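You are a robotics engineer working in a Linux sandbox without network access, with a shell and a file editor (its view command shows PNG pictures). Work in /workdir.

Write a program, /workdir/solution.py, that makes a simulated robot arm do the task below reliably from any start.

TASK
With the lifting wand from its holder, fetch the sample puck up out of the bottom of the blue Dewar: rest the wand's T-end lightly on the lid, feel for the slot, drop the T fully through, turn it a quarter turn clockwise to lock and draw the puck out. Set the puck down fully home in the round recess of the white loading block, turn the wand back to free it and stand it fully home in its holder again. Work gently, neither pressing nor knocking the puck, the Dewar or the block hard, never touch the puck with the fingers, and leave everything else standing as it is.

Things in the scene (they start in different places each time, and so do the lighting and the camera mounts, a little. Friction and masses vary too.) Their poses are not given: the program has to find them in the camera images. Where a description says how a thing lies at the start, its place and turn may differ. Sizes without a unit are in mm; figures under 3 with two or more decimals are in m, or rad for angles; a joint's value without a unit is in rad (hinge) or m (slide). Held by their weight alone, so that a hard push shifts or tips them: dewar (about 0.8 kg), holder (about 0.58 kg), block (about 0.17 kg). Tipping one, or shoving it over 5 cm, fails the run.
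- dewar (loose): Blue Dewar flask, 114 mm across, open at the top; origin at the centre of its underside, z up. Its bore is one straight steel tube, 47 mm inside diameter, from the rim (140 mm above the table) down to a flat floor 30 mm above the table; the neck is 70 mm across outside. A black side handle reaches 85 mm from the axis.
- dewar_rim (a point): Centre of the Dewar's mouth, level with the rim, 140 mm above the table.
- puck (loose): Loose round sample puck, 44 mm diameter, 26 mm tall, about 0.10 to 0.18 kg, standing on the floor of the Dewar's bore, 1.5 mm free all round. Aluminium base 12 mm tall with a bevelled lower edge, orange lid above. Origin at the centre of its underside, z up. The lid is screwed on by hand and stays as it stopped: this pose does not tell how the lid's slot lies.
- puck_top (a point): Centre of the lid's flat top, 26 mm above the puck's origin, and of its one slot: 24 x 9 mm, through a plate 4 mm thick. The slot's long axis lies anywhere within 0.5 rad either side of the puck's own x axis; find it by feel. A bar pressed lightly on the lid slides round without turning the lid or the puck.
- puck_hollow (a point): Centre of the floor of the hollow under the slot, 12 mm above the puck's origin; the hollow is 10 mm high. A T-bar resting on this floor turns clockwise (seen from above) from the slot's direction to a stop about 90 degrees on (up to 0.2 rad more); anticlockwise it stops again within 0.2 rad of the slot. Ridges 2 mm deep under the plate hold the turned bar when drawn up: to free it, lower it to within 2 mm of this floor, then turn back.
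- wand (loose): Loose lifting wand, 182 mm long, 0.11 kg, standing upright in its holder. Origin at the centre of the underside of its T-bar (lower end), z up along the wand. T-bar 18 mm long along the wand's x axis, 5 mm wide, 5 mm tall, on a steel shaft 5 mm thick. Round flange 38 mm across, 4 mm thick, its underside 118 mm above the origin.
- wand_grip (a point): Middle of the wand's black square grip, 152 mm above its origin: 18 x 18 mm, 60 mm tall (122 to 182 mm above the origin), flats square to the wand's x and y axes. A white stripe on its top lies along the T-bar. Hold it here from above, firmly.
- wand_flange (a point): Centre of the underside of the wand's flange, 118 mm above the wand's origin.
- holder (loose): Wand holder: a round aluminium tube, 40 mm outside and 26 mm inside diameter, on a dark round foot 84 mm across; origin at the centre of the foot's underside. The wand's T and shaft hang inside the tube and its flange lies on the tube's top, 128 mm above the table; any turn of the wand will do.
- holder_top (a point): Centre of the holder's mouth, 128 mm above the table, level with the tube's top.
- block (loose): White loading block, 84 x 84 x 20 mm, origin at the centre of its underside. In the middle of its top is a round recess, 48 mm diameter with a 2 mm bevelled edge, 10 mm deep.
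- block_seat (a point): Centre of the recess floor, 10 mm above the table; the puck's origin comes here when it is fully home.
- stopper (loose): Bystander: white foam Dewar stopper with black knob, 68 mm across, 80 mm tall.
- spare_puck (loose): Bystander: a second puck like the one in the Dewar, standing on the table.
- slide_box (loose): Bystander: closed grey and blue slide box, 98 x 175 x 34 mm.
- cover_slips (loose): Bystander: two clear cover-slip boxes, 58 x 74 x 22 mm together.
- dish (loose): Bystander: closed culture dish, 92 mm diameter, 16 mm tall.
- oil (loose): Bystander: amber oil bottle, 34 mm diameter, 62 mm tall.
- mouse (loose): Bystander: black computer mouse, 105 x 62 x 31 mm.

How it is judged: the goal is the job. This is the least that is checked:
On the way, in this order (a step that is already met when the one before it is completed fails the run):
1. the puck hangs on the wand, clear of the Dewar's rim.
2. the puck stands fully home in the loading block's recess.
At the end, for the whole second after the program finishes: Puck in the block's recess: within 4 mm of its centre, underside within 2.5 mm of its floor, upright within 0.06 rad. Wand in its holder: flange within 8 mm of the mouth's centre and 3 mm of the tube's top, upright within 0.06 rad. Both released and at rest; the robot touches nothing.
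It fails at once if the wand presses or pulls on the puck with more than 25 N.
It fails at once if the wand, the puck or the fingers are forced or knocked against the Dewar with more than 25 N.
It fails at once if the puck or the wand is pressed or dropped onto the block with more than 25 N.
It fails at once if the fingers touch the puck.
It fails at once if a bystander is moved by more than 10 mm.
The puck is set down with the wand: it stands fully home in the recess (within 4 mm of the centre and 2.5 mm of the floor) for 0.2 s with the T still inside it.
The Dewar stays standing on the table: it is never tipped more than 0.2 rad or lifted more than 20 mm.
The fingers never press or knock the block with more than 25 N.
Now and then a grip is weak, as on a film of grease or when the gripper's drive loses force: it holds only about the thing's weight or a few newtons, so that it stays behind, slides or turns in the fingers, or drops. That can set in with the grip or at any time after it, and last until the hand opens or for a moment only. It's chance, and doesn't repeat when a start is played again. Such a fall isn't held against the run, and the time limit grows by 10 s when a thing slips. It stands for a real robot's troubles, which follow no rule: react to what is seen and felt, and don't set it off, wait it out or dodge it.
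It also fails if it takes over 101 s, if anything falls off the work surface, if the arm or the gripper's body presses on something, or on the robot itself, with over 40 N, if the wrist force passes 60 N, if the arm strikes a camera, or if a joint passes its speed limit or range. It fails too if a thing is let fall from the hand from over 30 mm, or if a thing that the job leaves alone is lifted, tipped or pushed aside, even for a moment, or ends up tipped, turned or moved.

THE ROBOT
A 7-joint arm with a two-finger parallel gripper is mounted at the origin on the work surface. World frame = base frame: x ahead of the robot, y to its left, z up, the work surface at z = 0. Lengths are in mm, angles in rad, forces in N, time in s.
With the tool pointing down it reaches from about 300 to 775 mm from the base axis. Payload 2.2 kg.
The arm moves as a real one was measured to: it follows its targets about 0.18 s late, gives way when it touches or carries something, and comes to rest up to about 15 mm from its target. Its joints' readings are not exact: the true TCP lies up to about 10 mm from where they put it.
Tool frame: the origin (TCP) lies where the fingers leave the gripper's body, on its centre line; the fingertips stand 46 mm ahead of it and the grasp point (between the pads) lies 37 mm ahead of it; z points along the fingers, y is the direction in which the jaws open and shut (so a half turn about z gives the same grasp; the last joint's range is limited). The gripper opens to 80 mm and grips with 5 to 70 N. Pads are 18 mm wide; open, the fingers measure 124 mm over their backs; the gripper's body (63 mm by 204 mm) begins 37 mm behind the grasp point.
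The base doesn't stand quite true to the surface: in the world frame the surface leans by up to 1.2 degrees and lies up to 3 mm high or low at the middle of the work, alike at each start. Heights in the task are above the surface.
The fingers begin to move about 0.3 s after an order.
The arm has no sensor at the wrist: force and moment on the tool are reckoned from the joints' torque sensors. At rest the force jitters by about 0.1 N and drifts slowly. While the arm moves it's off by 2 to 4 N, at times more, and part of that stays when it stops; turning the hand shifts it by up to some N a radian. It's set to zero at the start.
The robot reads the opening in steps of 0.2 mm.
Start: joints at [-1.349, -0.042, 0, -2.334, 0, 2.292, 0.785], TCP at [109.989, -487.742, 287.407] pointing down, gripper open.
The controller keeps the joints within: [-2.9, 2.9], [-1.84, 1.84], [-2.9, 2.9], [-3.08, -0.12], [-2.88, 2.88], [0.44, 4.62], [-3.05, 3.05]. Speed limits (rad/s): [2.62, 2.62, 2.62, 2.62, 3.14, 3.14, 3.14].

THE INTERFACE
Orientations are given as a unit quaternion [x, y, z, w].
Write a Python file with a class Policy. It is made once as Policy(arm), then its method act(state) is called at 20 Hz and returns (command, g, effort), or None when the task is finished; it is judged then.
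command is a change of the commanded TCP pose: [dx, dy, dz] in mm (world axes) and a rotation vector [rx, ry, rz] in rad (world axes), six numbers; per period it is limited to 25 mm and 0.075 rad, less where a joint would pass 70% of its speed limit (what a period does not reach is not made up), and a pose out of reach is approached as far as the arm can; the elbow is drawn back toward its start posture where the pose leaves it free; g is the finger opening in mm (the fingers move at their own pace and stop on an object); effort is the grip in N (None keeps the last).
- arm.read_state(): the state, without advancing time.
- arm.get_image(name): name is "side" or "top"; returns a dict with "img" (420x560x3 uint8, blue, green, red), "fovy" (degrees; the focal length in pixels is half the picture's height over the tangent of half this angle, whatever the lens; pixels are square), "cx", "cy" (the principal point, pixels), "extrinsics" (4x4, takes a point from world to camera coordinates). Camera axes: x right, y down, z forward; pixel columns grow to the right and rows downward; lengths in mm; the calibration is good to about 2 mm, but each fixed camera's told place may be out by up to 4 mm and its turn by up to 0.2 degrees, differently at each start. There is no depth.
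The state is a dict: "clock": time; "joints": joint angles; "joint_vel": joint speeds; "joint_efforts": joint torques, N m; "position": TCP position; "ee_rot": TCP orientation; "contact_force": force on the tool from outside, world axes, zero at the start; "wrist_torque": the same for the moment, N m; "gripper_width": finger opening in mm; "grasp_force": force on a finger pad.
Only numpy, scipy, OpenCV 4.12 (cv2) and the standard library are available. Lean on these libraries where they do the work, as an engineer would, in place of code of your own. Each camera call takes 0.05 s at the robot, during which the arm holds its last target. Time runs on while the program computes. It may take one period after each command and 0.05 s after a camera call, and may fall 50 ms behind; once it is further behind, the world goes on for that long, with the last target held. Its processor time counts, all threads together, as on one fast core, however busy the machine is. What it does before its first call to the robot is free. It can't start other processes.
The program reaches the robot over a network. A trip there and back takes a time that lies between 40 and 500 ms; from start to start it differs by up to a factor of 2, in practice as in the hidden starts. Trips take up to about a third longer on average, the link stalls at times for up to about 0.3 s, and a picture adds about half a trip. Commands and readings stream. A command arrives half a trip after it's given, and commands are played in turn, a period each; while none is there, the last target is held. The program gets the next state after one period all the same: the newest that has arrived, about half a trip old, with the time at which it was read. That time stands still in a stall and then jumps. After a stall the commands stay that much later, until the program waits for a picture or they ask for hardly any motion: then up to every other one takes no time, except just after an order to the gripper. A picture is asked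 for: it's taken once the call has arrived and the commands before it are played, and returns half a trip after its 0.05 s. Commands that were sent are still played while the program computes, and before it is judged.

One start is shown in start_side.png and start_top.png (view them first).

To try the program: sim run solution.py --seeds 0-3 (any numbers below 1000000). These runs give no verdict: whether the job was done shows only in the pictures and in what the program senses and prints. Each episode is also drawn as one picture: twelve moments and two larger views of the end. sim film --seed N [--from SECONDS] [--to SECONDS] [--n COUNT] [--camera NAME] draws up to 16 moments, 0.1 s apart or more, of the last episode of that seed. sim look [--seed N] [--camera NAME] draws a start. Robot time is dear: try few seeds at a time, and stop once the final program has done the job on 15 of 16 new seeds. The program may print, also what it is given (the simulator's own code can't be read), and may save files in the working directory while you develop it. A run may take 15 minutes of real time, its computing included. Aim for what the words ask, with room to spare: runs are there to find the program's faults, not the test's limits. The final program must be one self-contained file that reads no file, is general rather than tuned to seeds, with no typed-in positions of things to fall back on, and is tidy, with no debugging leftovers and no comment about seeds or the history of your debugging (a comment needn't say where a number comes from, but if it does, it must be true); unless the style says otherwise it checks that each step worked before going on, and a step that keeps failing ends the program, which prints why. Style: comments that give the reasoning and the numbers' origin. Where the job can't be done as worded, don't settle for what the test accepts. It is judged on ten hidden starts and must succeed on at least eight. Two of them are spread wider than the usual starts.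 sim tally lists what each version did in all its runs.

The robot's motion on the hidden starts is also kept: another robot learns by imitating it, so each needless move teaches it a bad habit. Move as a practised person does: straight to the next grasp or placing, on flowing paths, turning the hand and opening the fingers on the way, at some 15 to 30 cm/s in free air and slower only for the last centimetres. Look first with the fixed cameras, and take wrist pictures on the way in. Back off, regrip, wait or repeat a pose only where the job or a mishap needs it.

```bash
cd /workdir; ls -la; sim --help; nproc; python3 -c "import numpy,scipy,cv2,sys;print(numpy.__version__,scipy.__version__,cv2.__version__,sys.version)"; pip list 2>/dev/null
```

View /workdir/start_side.png

View /workdir/start_top.png

```text
total 608
drwxr-xr-x  3 agent agent   4096 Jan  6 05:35 .
drwxr-xr-x 23 root  root    4096 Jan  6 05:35 ..
drwxr-xr-x  2 agent agent   4096 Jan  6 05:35 pics
-rw-r--r--  1 agent agent 323367 Jan  1  1970 start_side.png
-rw-r--r--  1 agent agent 283917 Jan  1  1970 start_top.png
usage: sim [-h] {run,look,film,tally} ...

positional arguments:
  {run,look,film,tally}

options:
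  -h, --help            show this help message and exit
4
2.3.5 1.16.1 4.12.0 3.13.15 (main, Aug  5 2026, 12:25:43) [GCC 15.3.0]
```

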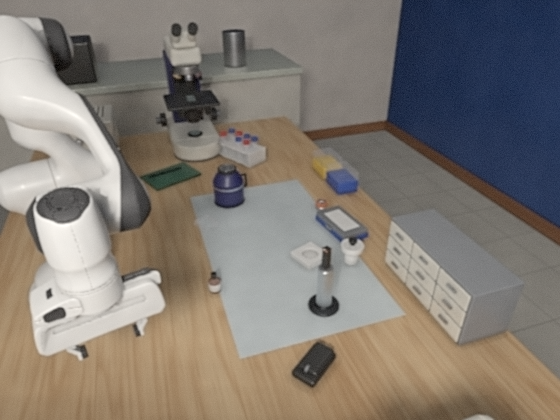

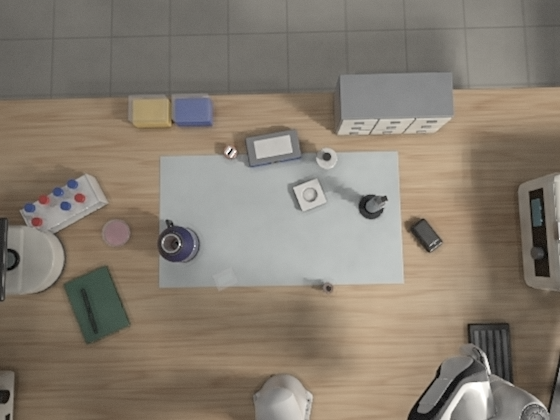

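```bash
cd /workdir; for c in run look film tally; do sim $c --help; done; ls pics; sim tally
cat > probe.py <<'E'
import numpy as np, pickle, time, os
class Policy:
    def __init__(s, arm):
        s.arm=arm
        st=arm.read_state(); print(st)
        d={'st':st}
        for n in ('side','top'):
            d[n]=[arm.get_image(n) for _ in range(2)]
            print({k:v for k,v in d[n][0].items() if k!='img'}, arm.read_state()['clock'])
        os.makedirs('data',exist_ok=True)
        pickle.dump(d,open('data/start_%d.pkl'%(time.time()*1000),'wb'))
    def act(s,st): return None
E
time sim run probe.py --seeds 0-1; ls -R data pics
```

```text
usage: sim run [-h] [--seeds SEEDS] [--film] program

positional arguments:
  program

options:
  -h, --help     show this help message and exit
  --seeds SEEDS
  --film
usage: sim look [-h] [--seed SEED] [--camera CAMERA]

options:
  -h, --help       show this help message and exit
  --seed SEED
  --camera CAMERA
usage: sim film [-h] [--seed SEED] [--from START] [--to STOP] [--n N]
                [--camera CAMERA]

options:
  -h, --help       show this help message and exit
  --seed SEED
  --from START
  --to STOP
  --n N
  --camera CAMERA
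usage: sim tally [-h] [program]

positional arguments:
  program

options:
  -h, --help  show this help message and exit
no runs yet
seed 0: ran (2.21 s)
  peaks (forces smoothed over 0.04 s; joint_speed as a share of its limit): {'wrist_N': 0.05, 'joint_speed': 0.0}
  printed:
    {'clock': 0.0, 'joints': array([-1.34912009e+00, -4.26545411e-02,  1.38945597e-04, -2.33755668e+00,
           -1.75322689e-07,  2.29231231e+00,  7.85438167e-01]), 'joint_vel': array([-3.50289473e-03, -1.63378959e-03, -3.09485823e-03,  1.96642673e-05,
            1.80371491e-03,  5.15182485e-03,  4.03262106e-04]), 'joint_efforts': array([-2.56266863e-01, -2.67785748e+01, -2.80244973e-01,  2.11456926e+01,
            4.71082339e-01,  2.38990806e+00,  1.14706741e-02]), 'position': array([ 109.73747383, -486.5858459 ,  286.41638411]), 'ee_rot': array([ 0.78101168, -0.62451508, -0.00101327, -0.00080629]), 'contact_force': array([0., 0., 0.]), 'wrist_torque': array([-0.00165366, -0.00106965, -0.00248737]), 'grasp_force': 0.0, 'gripper_width': 80.608}
    {'fovy': 52.45527903939159, 'cx': 271.90102219779965, 'cy': 213.40019838896742, 'extrinsics': array([[ 9.49381607e-01, -3.13745479e-01,  1.54382338e-02,
            -5.53777753e+02],
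           [-1.46463296e-01, -4.85599379e-01, -8.61824661e-01,
             1.75114175e+02],
           [ 2.77890388e-01,  8.15939347e-01, -5.06971315e-01,
             1.19175913e+03],
           [ 0.00000000e+00,  0.00000000e+00,  0.00000000e+00,
             1.00000000e+00]])} 0.3917
    {'fovy': 53.57062643831881, 'cx': 278.88982985367403, 'cy': 218.0432380607357, 'extrinsics': array([[-5.91619578e-03, -9.99979531e-01, -2.43637452e-03,
            -1.33390486e+01],
           [-9.93183483e-01,  6.15958454e-03, -1.16398577e-01,
             5.81975812e+02],
           [ 1.16411201e-01,  1.73113016e-03, -9.93199595e-01,
             1.31189151e+03],
           [ 0.00000000e+00,  0.00000000e+00,  0.00000000e+00,
             1.00000000e+00]])} 0.8583
seed 1: ran (2.13 s)
  peaks (forces smoothed over 0.04 s; joint_speed as a share of its limit): {'wrist_N': 0.05, 'joint_speed': 0.0}
  printed:
    {'clock': 0.0, 'joints': array([-1.34909553e+00, -4.26320360e-02,  1.04699009e-04, -2.33758113e+00,
            6.76166114e-06,  2.29237726e+00,  7.85389629e-01]), 'joint_vel': array([-0.00299872, -0.00035336,  0.00348313,  0.00300236,  0.0022365 ,
            0.00253475,  0.00139104]), 'joint_efforts': array([-2.53133626e-01, -2.67552605e+01, -2.69036961e-01,  2.11734456e+01,
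            4.91850381e-01,  2.39886236e+00,  1.11056355e-02]), 'position': array([ 109.7336035 , -486.58801165,  286.40033826]), 'ee_rot': array([ 0.7810224 , -0.62450169, -0.00100413, -0.0008033 ]), 'contact_force': array([0., 0., 0.]), 'wrist_torque': array([ 0.00245456, -0.00561593,  0.00166153]), 'grasp_force': 0.0, 'gripper_width': 80.608}
    {'fovy': 52.45527903939159, 'cx': 271.90102219779965, 'cy': 213.40019838896742, 'extrinsics': array([[ 9.43727449e-01, -3.30290419e-01, -1.69333991e-02,
            -5.39777631e+02],
           [-1.84486160e-01, -4.83249386e-01, -8.55824098e-01,
             2.00465904e+02],
           [ 2.74487446e-01,  8.10788671e-01, -5.16989722e-01,
             1.19047911e+03],
           [ 0.00000000e+00,  0.00000000e+00,  0.00000000e+00,
             1.00000000e+00]])} 0.3667
    {'fovy': 53.57062643831881, 'cx': 278.88982985367403, 'cy': 218.0432380607357, 'extrinsics': array([[-2.01012963e-02, -9.99776629e-01, -6.52921538e-03,
             7.86951564e+00],
           [-9.92008575e-01,  2.07578636e-02, -1.24451185e-01,
             5.80311476e+02],
           [ 1.24558919e-01,  3.97540750e-03, -9.92204249e-01,
             1.33135450e+03],
           [ 0.00000000e+00,  0.00000000e+00,  0.00000000e+00,
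             1.00000000e+00]])} 0.7833
2 run
data:
start_1799213751584.pkl
start_1799213751689.pkl

pics:

real	0m3.962s
user	0m0.019s
sys	0m0.011s
```

```bash
cd /workdir; sim look --seed 1; sim look --seed 1 --camera top; sim look --seed 1 --camera foo; ls pics; cat > v.py <<'E'
import pickle,glob,cv2,numpy as np
f=sorted(glob.glob('data/start*'))
d=pickle.load(open(f[0],'rb'))
a=d['top'][0]['img'][120:310,140:440]; b=d['side'][0]['img'][150:360,170:420]
a=cv2.resize(a,None,fx=5,fy=5,interpolation=cv2.INTER_CUBIC);b=cv2.resize(b,None,fx=5,fy=5,interpolation=cv2.INTER_CUBIC)
cv2.imwrite('a.png',a);cv2.imwrite('b.png',b)
print(np.std(d['top'][0]['img'].astype(float)-d['top'][1]['img']))
E
python3 v.py
```

View /workdir/a.png

View /workdir/b.png

```text
picture: /workdir/pics/look_1.png
picture: /workdir/pics/look_2.png
look_1.png
look_2.png
1.9373228135485983
refused: cameras: side, top
```

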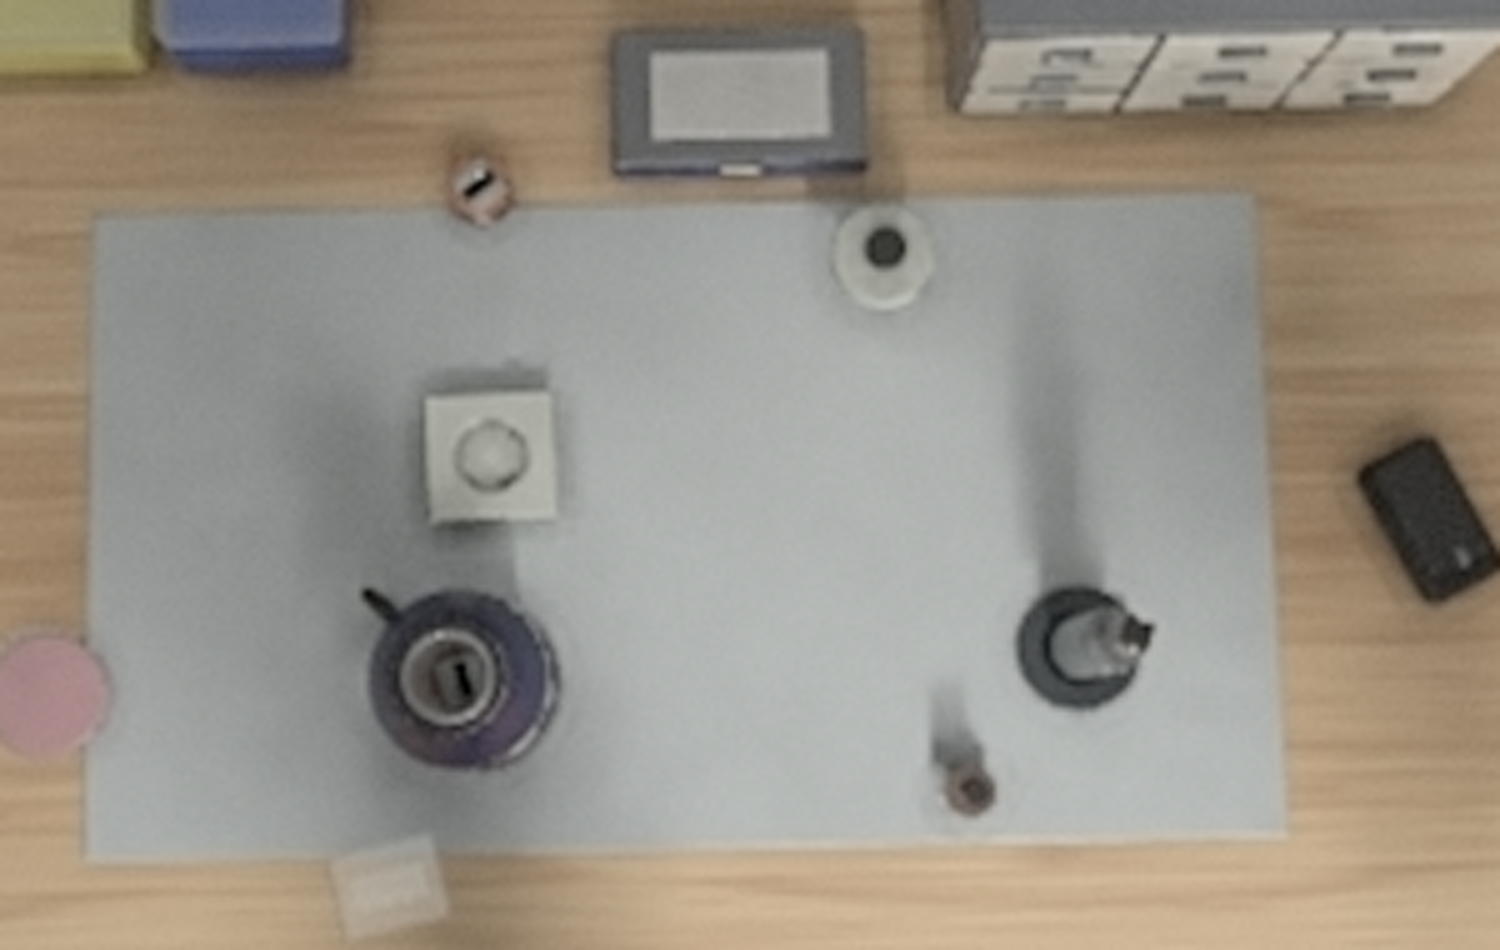

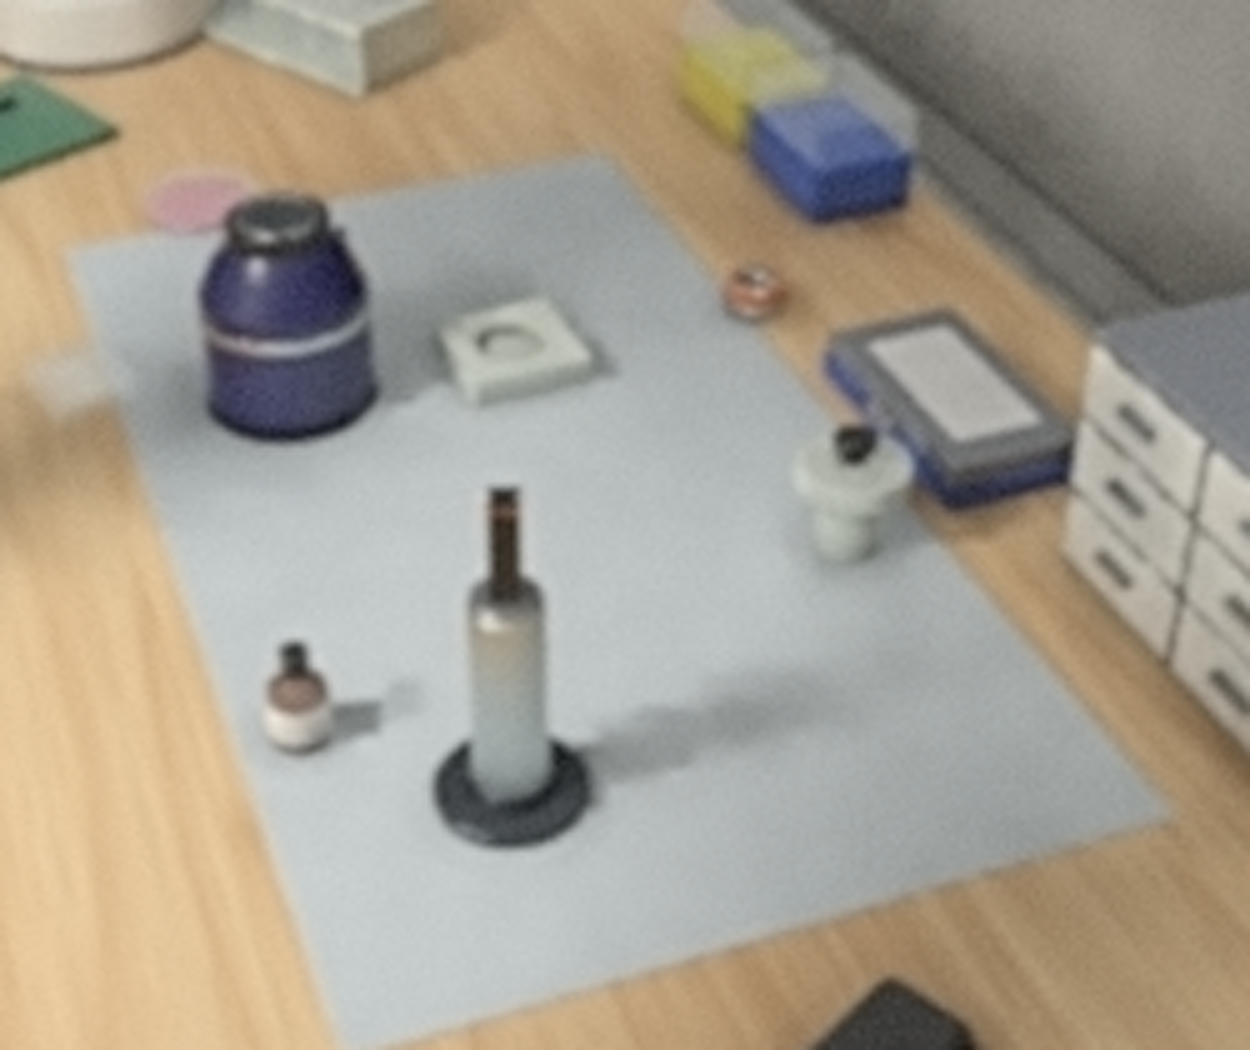

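```bash
cd /workdir; rm data/*; cat > probe.py <<'E'
import numpy as np, pickle, time, os
class Policy:
    def __init__(s, arm):
        d={'st':arm.read_state()}
        for n,k in (('side',2),('top',3)):
            d[n]=[arm.get_image(n) for _ in range(k)]
        key='%.3f'%d['top'][0]['extrinsics'][2,3]
        print(key, arm.read_state()['clock'])
        pickle.dump(d,open('data/start_%s.pkl'%key,'wb'))
    def act(s,st): return None
E
sim run probe.py --seeds 0-23 > log.txt; python3 - <<'E'
import re,os
t=open('/workdir/log.txt').read()
for m in re.finditer(r'seed (\d+):.*?printed:\s+(\S+) (\S+)',t,re.S):
    print(m.groups()); os.rename('/workdir/data/start_%s.pkl'%m[2],'/workdir/data/s%03d.pkl'%int(m[1]))
E
cat > v.py <<'E'
import pickle,glob,cv2,numpy as np
f=sorted(glob.glob('data/s*'))
D=[pickle.load(open(x,'rb')) for x in f]
for n,sl in (('top',np.s_[110:330,110:450]),('side',np.s_[140:380,140:440])):
    im=[d[n][0]['img'][sl] for d in D]
    cv2.imwrite(n+'.png',np.vstack([np.hstack(im[i:i+6]) for i in range(0,24,6)]))
for d in D: 
    print([ (round(d[n][0]['fovy'],2),round(d[n][0]['cx'],1),np.round(np.linalg.inv(d[n][0]['extrinsics'])[:3,3])) for n in ('top','side')])
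E
python3 v.py
```

View /workdir/top.png

View /workdir/side.png

```text
('0', '1311.892', '1.0833')
('1', '1331.354', '0.9917')
('2', '1335.873', '1.0667')
('3', '1351.306', '0.825')
('4', '1334.063', '0.9083')
('5', '1329.147', '0.9083')
('6', '1333.555', '1.3667')
('7', '1314.405', '1.075')
('8', '1336.097', '0.9667')
('9', '1334.424', '0.8333')
('10', '1362.819', '0.8667')
('11', '1344.114', '1.0833')
('12', '1330.265', '1.0417')
('13', '1349.279', '0.8083')
('14', '1347.271', '1.1083')
('15', '1342.399', '0.8917')
('16', '1331.735', '1.0667')
('17', '1339.057', '0.7333')
('18', '1351.385', '1.075')
('19', '1337.096', '1.175')
('20', '1351.296', '1.1667')
('21', '1322.738', '1.0333')
('22', '1309.414', '0.8917')
('23', '1358.577', '1.0417')
[(53.57, 278.9, array([ 425.,  -19., 1371.])), (52.46, 271.9, array([  220., -1061.,   764.]))]
[(53.57, 278.9, array([ 410.,   -9., 1393.])), (52.46, 271.9, array([  220., -1047.,   778.]))]
[(53.57, 278.9, array([ 420.,    8., 1396.])), (52.46, 271.9, array([  215., -1044.,   799.]))]
[(53.57, 278.9, array([ 433.,   -9., 1398.])), (52.46, 271.9, array([  200., -1039.,   763.]))]
[(53.57, 278.9, array([ 411.,  -22., 1397.])), (52.46, 271.9, array([  235., -1073.,   792.]))]
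[(53.57, 278.9, array([ 419.,    3., 1385.])), (52.46, 271.9, array([  204., -1050.,   782.]))]
[(53.57, 278.9, array([ 447.,  -23., 1386.])), (52.46, 271.9, array([  221., -1062.,   775.]))]
[(53.57, 278.9, array([ 407.,  -18., 1377.])), (52.46, 271.9, array([  202., -1067.,   783.]))]
[(53.57, 278.9, array([4.410e+02, 1.000e+00, 1.388e+03])), (52.46, 271.9, array([  235., -1059.,   801.]))]
[(53.57, 278.9, array([ 418.,  -11., 1397.])), (52.46, 271.9, array([  234., -1045.,   787.]))]
[(53.57, 278.9, array([ 446.,  -17., 1403.])), (52.46, 271.9, array([  237., -1044.,   802.]))]
[(53.57, 278.9, array([ 417.,  -17., 1403.])), (52.46, 271.9, array([  226., -1063.,   804.]))]
[(53.57, 278.9, array([ 430.,   -2., 1386.])), (52.46, 271.9, array([  204., -1044.,   794.]))]
[(53.57, 278.9, array([ 443.,  -12., 1398.])), (52.46, 271.9, array([  207., -1055.,   792.]))]
[(53.57, 278.9, array([ 440.,  -11., 1390.])), (52.46, 271.9, array([  212., -1064.,   781.]))]
[(53.57, 278.9, array([ 415.,   -5., 1397.])), (52.46, 271.9, array([  215., -1051.,   793.]))]
[(53.57, 278.9, array([ 421.,  -31., 1394.])), (52.46, 271.9, array([  238., -1072.,   768.]))]
[(53.57, 278.9, array([ 448.,    2., 1383.])), (52.46, 271.9, array([  217., -1069.,   765.]))]
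[(53.57, 278.9, array([ 429.,  -26., 1397.])), (52.46, 271.9, array([  209., -1052.,   797.]))]
[(53.57, 278.9, array([ 442.,  -18., 1393.])), (52.46, 271.9, array([  217., -1062.,   788.]))]
[(53.57, 278.9, array([ 441.,    8., 1398.])), (52.46, 271.9, array([  209., -1071.,   774.]))]
[(53.57, 278.9, array([ 441.,    7., 1381.])), (52.46, 271.9, array([  213., -1048.,   782.]))]
[(53.57, 278.9, array([ 415.,  -20., 1369.])), (52.46, 271.9, array([  217., -1060.,   783.]))]
[(53.57, 278.9, array([ 432.,   -4., 1406.])), (52.46, 271.9, array([  205., -1064.,   792.]))]
```

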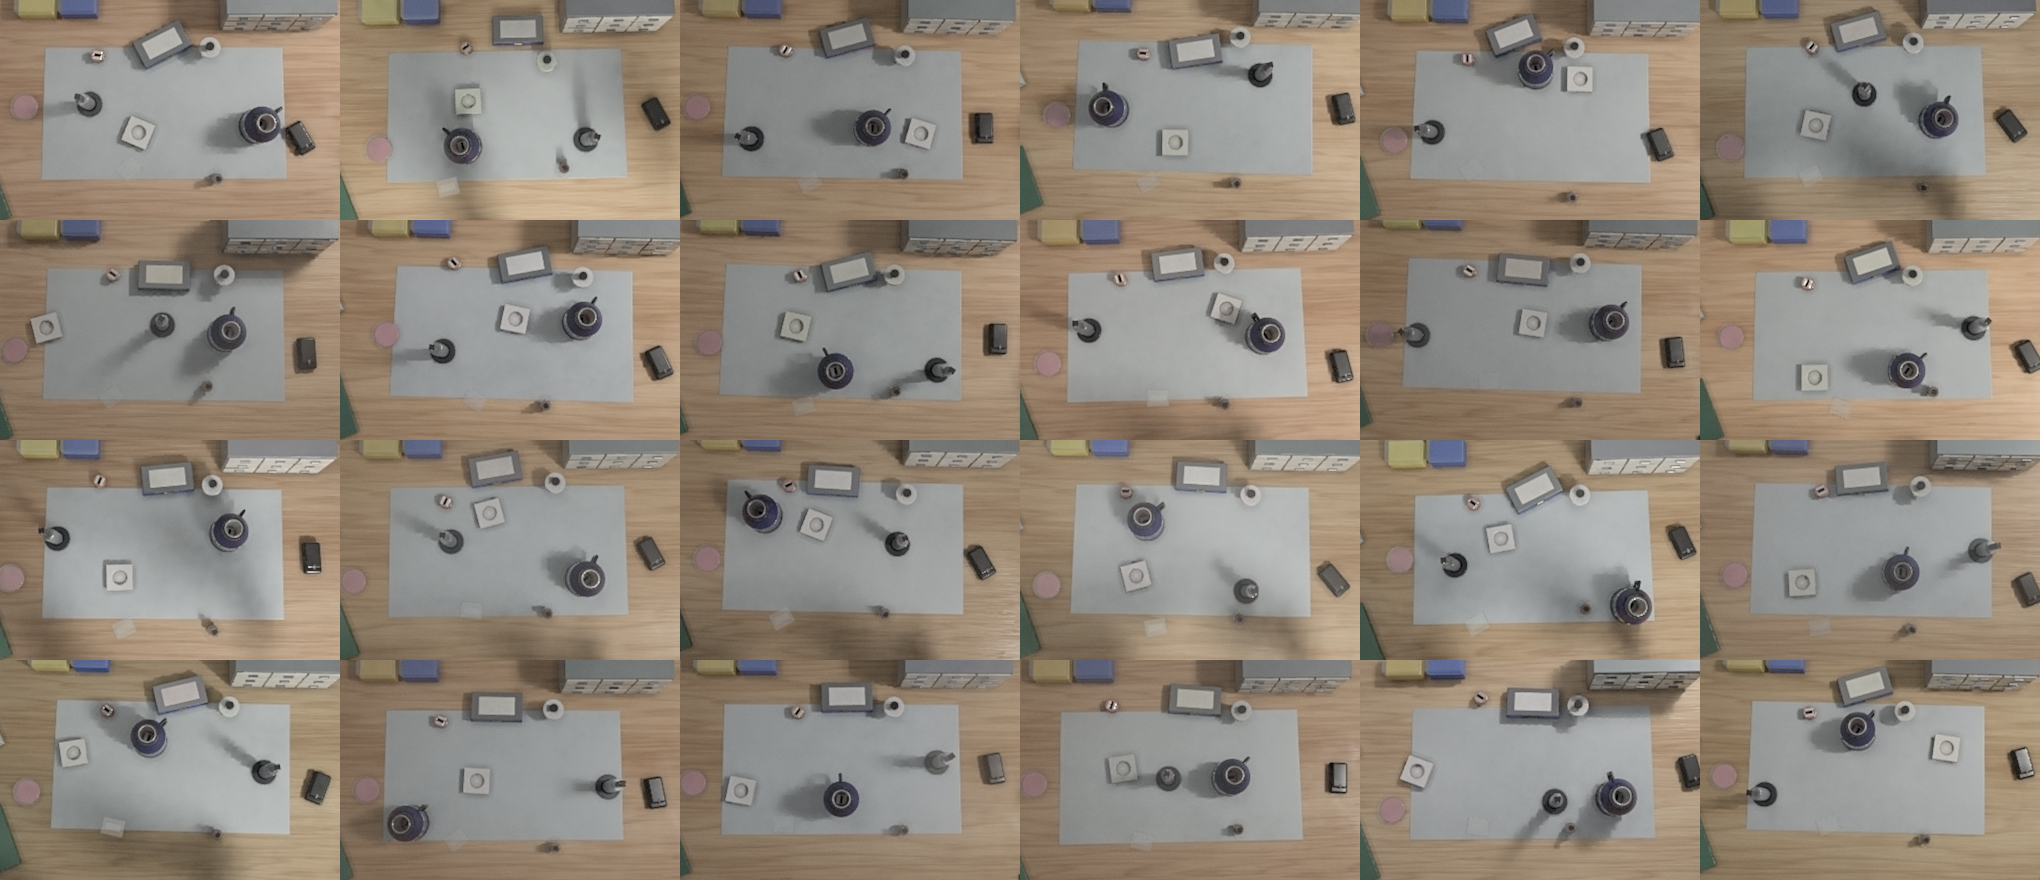

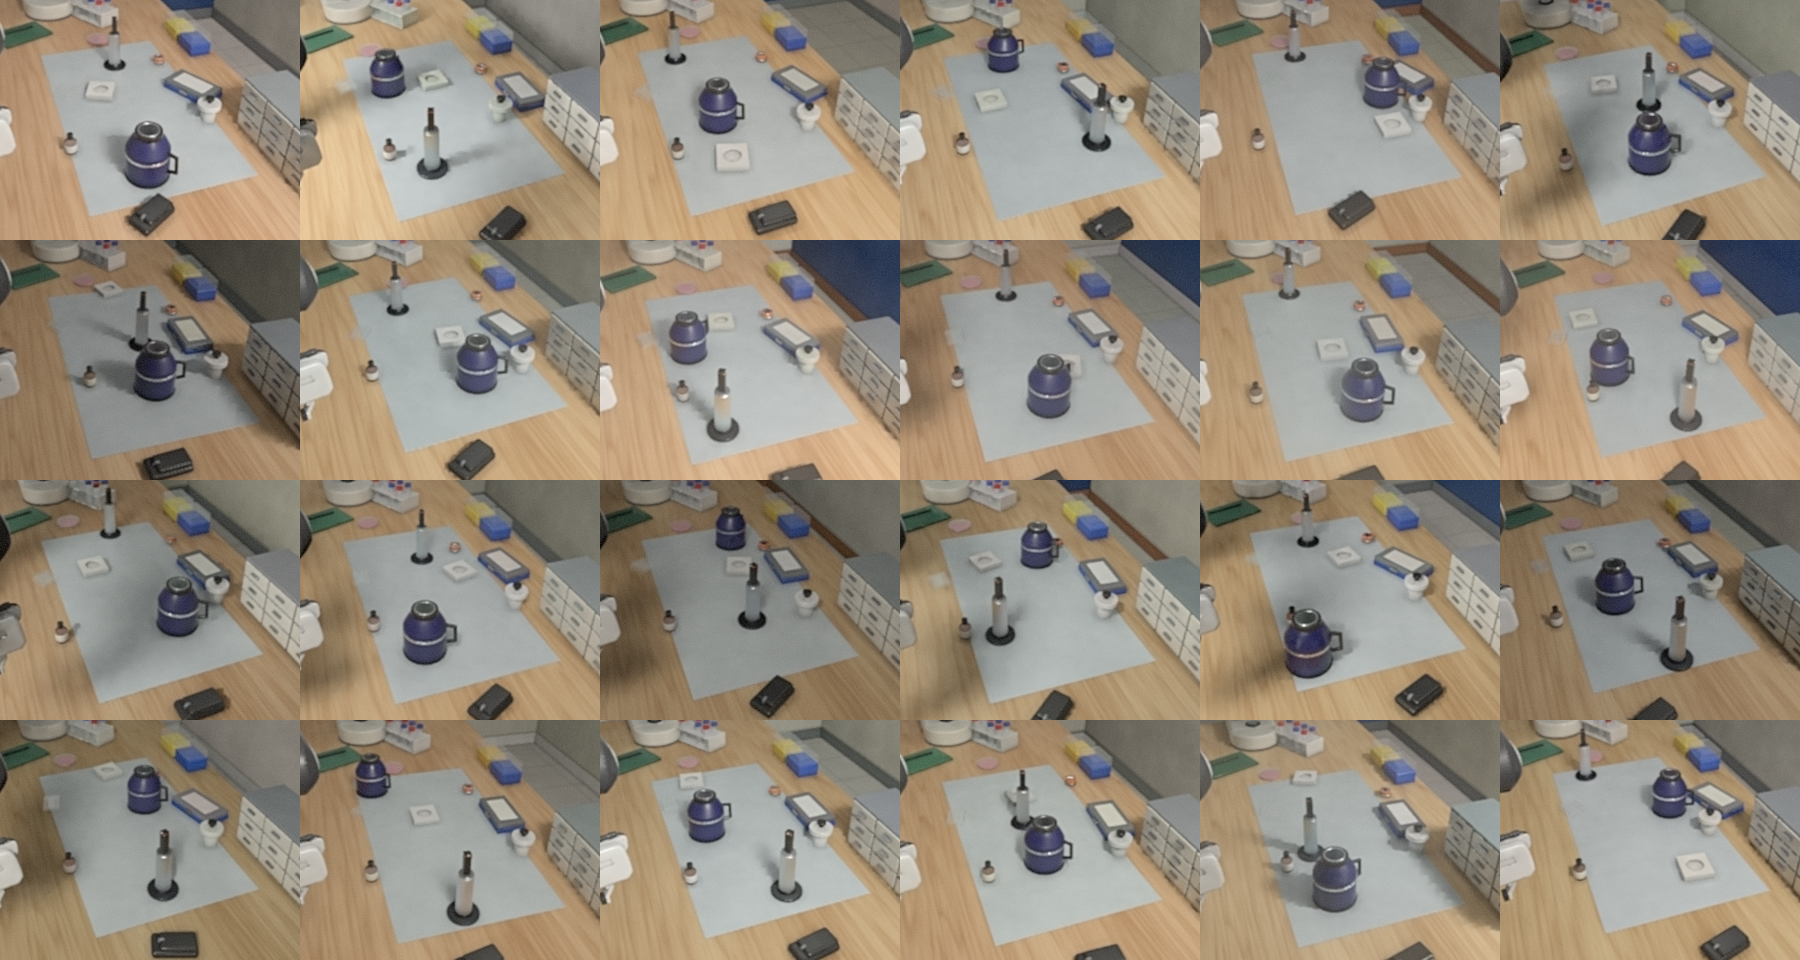

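```bash
cd /workdir; cat > v.py <<'E'
import pickle,glob,cv2,numpy as np
f=sorted(glob.glob('data/s*'))
D=[pickle.load(open(x,'rb')) for x in f]
H=[(89,103),(586,138),(749,138),(1260,74),(1432,131),(1864,93),(162,324),(442,351),(937,370),(1088,330),(1416,335),(1974,328),(57,538),(451,541),(898,543),(1246,591),(1455,564),(1981,550),(264,772),(607,787),(937,763),(1168,779),(1554,801),(1764,794)]
W=[(260,124),(462,145),(873,128),(1108,107),(1535,70),(1938,120),(227,332),(582,322),(836,371),(1266,335),(1610,323),(1906,371),(230,532),(586,578),(762,513),(1146,521),(1631,607),(1901,573),(149,738),(408,823),(841,799),(1231,777),(1617,798),(1857,732)]
for name,L in (('a',H),('b',W)):
  ims=[]
  for d,(x,y) in zip(D,L):
    x=x%340+110;y=y%220+110
    im=np.mean([i['img'] for i in d['top']],0)
    c=im[y-24:y+24,x-24:x+24]; c=(255*(c/c.max())**.7).astype(np.uint8)
    ims.append(cv2.resize(c,None,fx=7,fy=7,interpolation=cv2.INTER_CUBIC))
  cv2.imwrite(name+'.png',np.vstack([np.hstack(ims[i:i+6]) for i in range(0,24,6)]))
E
python3 v.py
```

View /workdir/a.png

View /workdir/b.png

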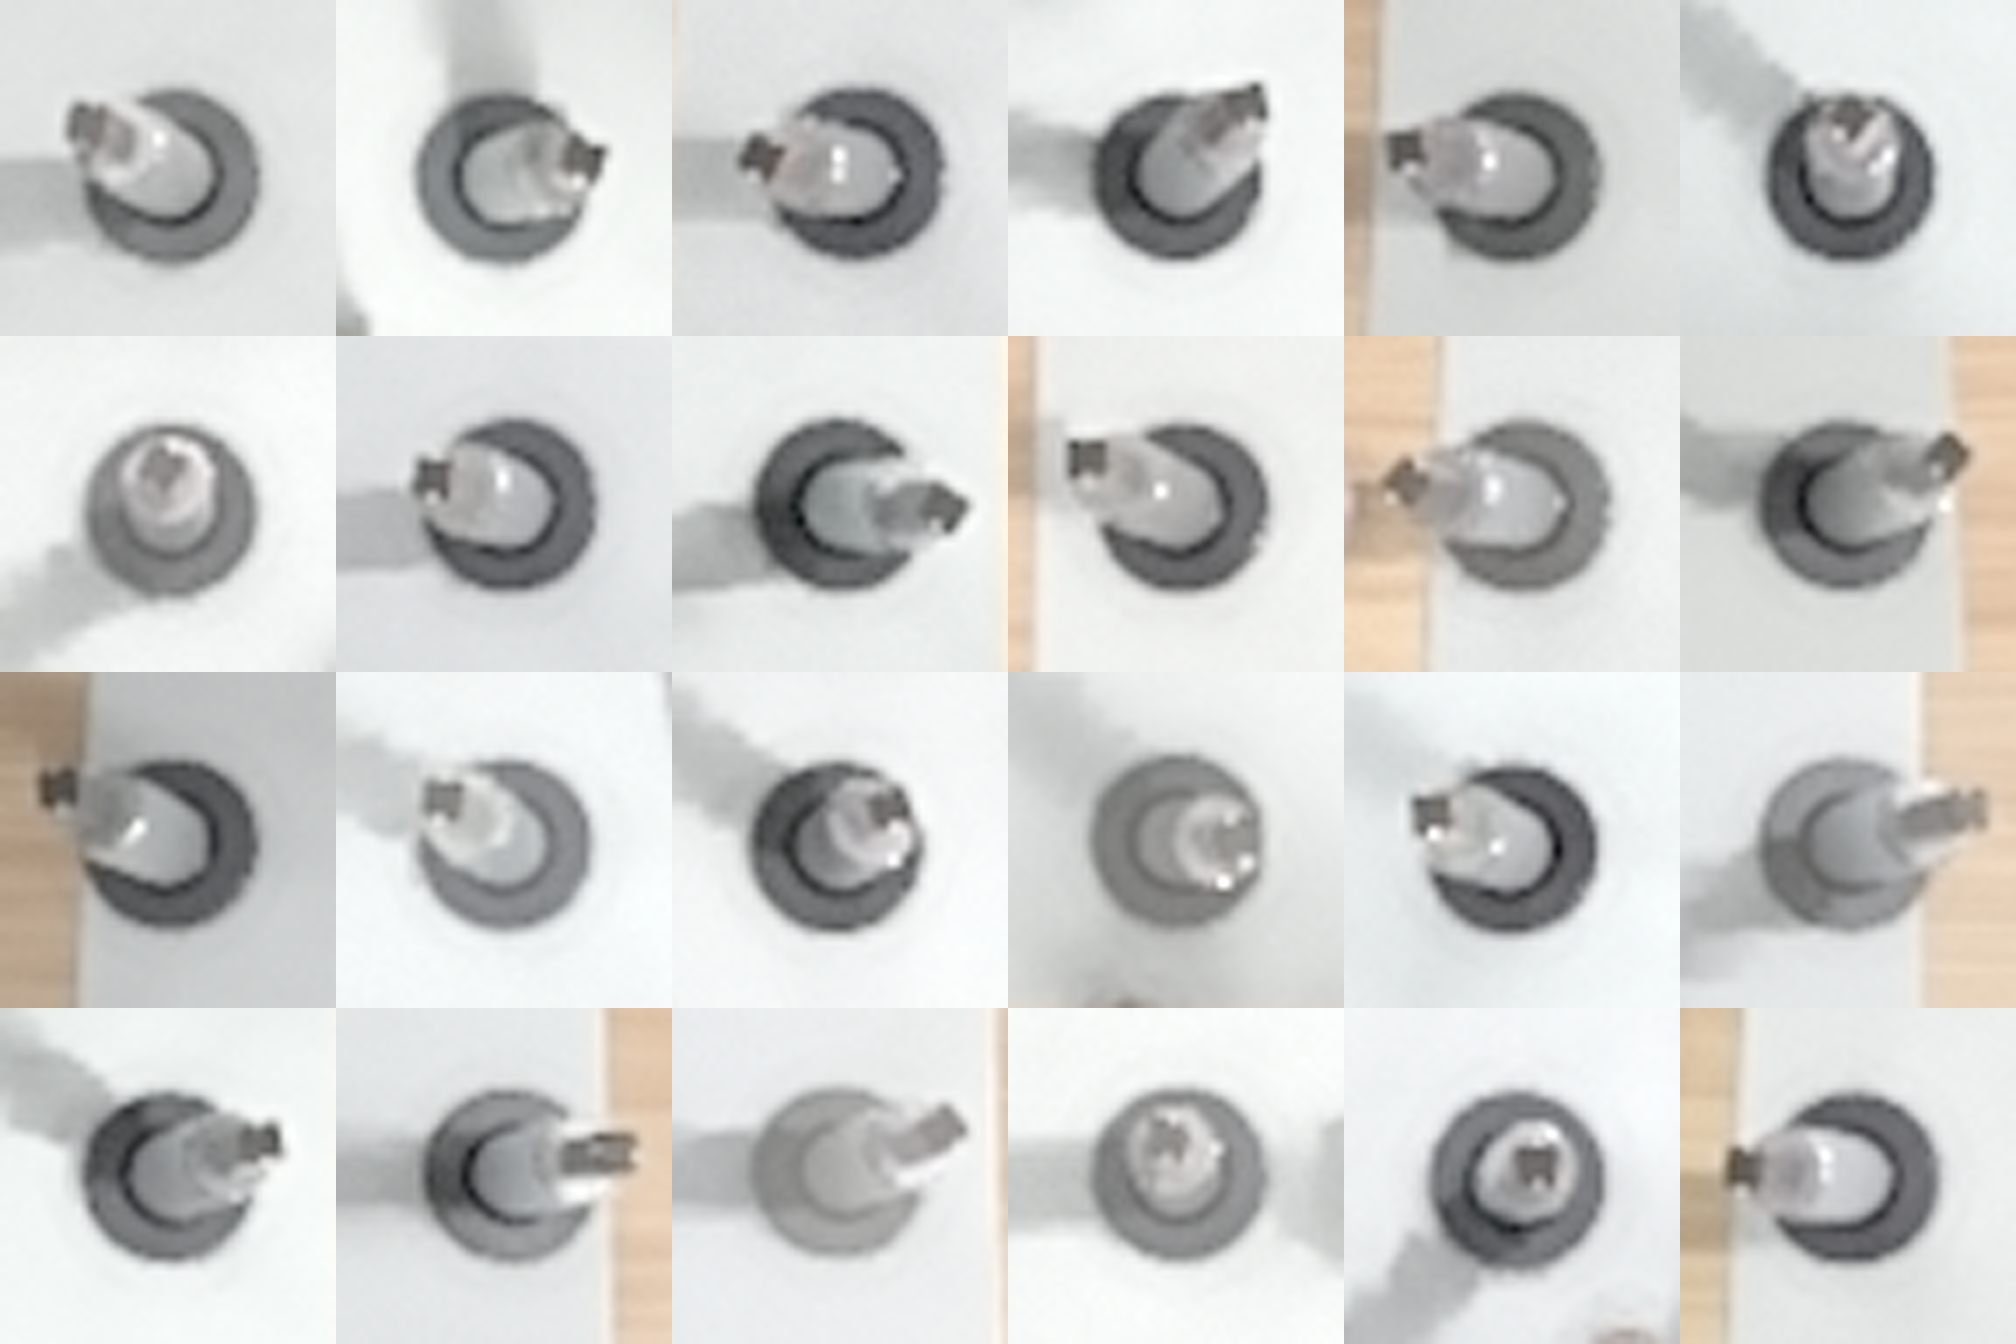

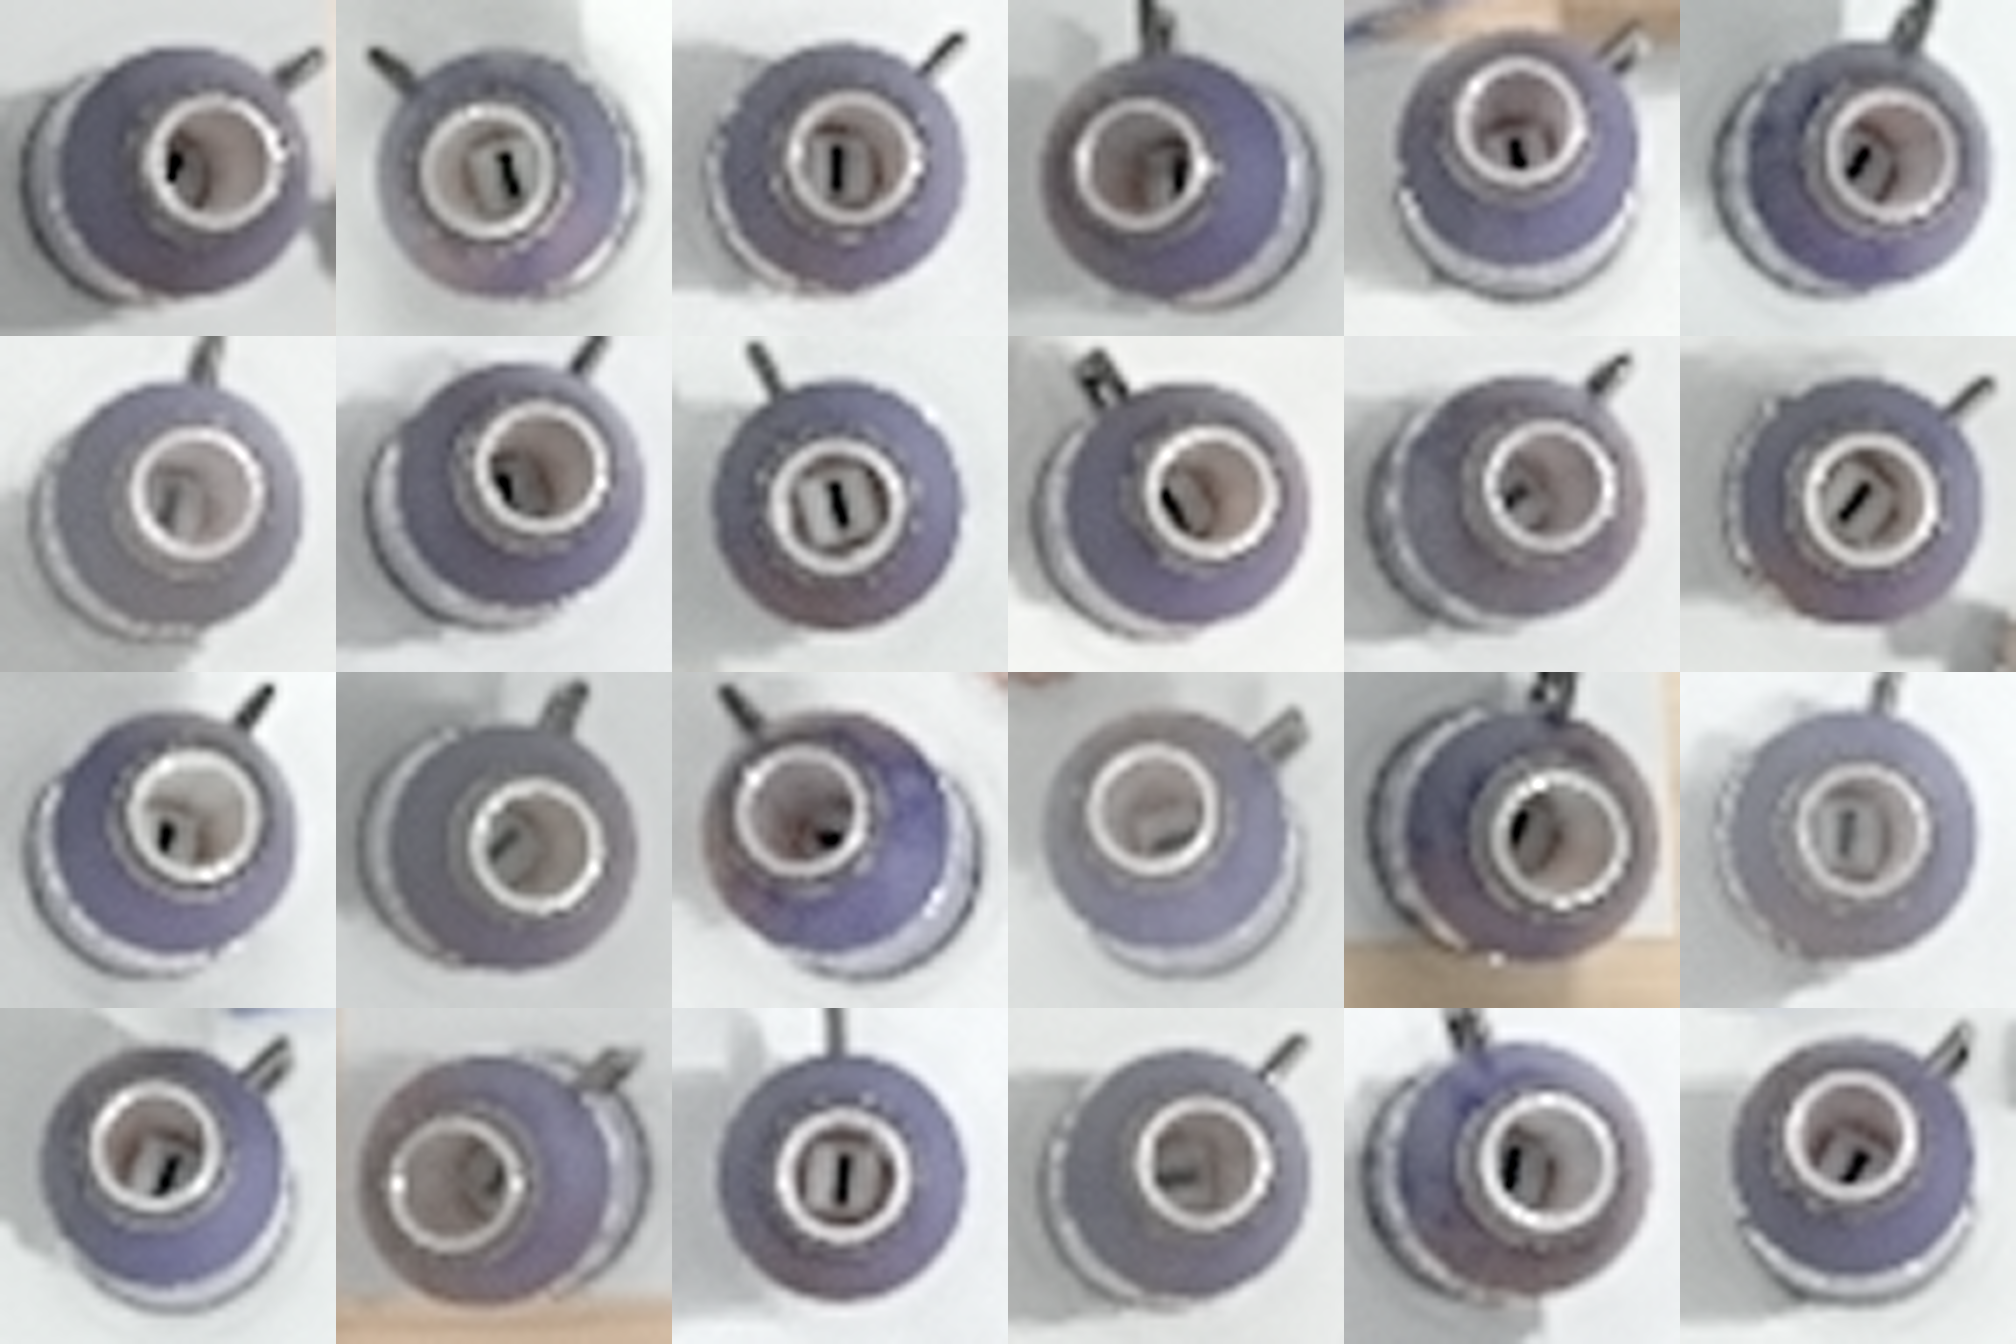

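```bash
cd /workdir; mkdir -p logs; cat > sysid.py <<'E'
import numpy as np, pickle
from scipy.spatial.transform import Rotation as R
class Policy:
    def __init__(s, arm):
        s.arm=arm; s.log=[]; s.ims=[]
        s.p=np.array([109.989,-487.742,287.407]); s.st=arm.read_state(); s.r=R.from_quat(s.st['ee_rot'])
        s.g=s.run(); s.w=80
    def go(s,p,r,T,smooth=True):
        p0,r0=s.p.copy(),s.r; n=int(T*20); rv=(r*r0.inv()).as_rotvec()
        for i in range(1,n+1):
            u=i/n
            if smooth: u=u*u*(3-2*u)
            yield p0+(np.array(p)-p0)*u, R.from_rotvec(rv*u)*r0
    def pic(s):
        s.ims.append((s.st,s.arm.get_image('top'),s.arm.get_image('side')))
    def run(s):
        D=R.from_quat([1,0,0,0]); s.pic()
        c=np.array([520,-150,330.])
        yield from s.go(c,D,2.5); yield from s.go(c,D,1.5); s.pic()
        for ax in range(3):
            e=np.eye(3)[ax]
            for a,T in((20,2),(-20,4),(0,2)): yield from s.go(c+a*e,D,T,False)
        for ax in range(3):
            e=np.eye(3)[ax]*(0.06 if ax<2 else .2)
            for a,T in((1,1),(-1,2),(0,1)): yield from s.go(c,R.from_rotvec(a*e)*D,T,False)
        for c in ([600,250,330],[450,250,300],[450,0,300]):
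            yield from s.go(c,D,2); yield from s.go(c,D,1.0); s.pic()
        yield from s.go(c,R.from_rotvec([0,0,-1.57])*D,1.6);yield from s.go(c,s.r,1); s.pic()
    def act(s,st):
        s.st=st
        try: p,r=next(s.g)
        except StopIteration:
            pickle.dump((s.log,s.ims),open('logs/sysid.pkl','wb')); return None
        c=np.r_[p-s.p,(r*s.r.inv()).as_rotvec()]; s.p,s.r=p,r
        s.log.append((st,p,r.as_quat()))
        return c,s.w,None
E
sim run sysid.py --seeds 1; python3 -c "import matplotlib"
```

```text
seed 1: ran (55.52 s)
  peaks (forces smoothed over 0.04 s; joint_speed as a share of its limit): {'wrist_N': 0.81, 'joint_speed': 0.45}
seed 1 drawn, picture: /workdir/pics/film_27_1.png
1 run
Traceback (most recent call last):
  File "<string>", line 1, in <module>
    import matplotlib
ModuleNotFoundError: No module named 'matplotlib'
```

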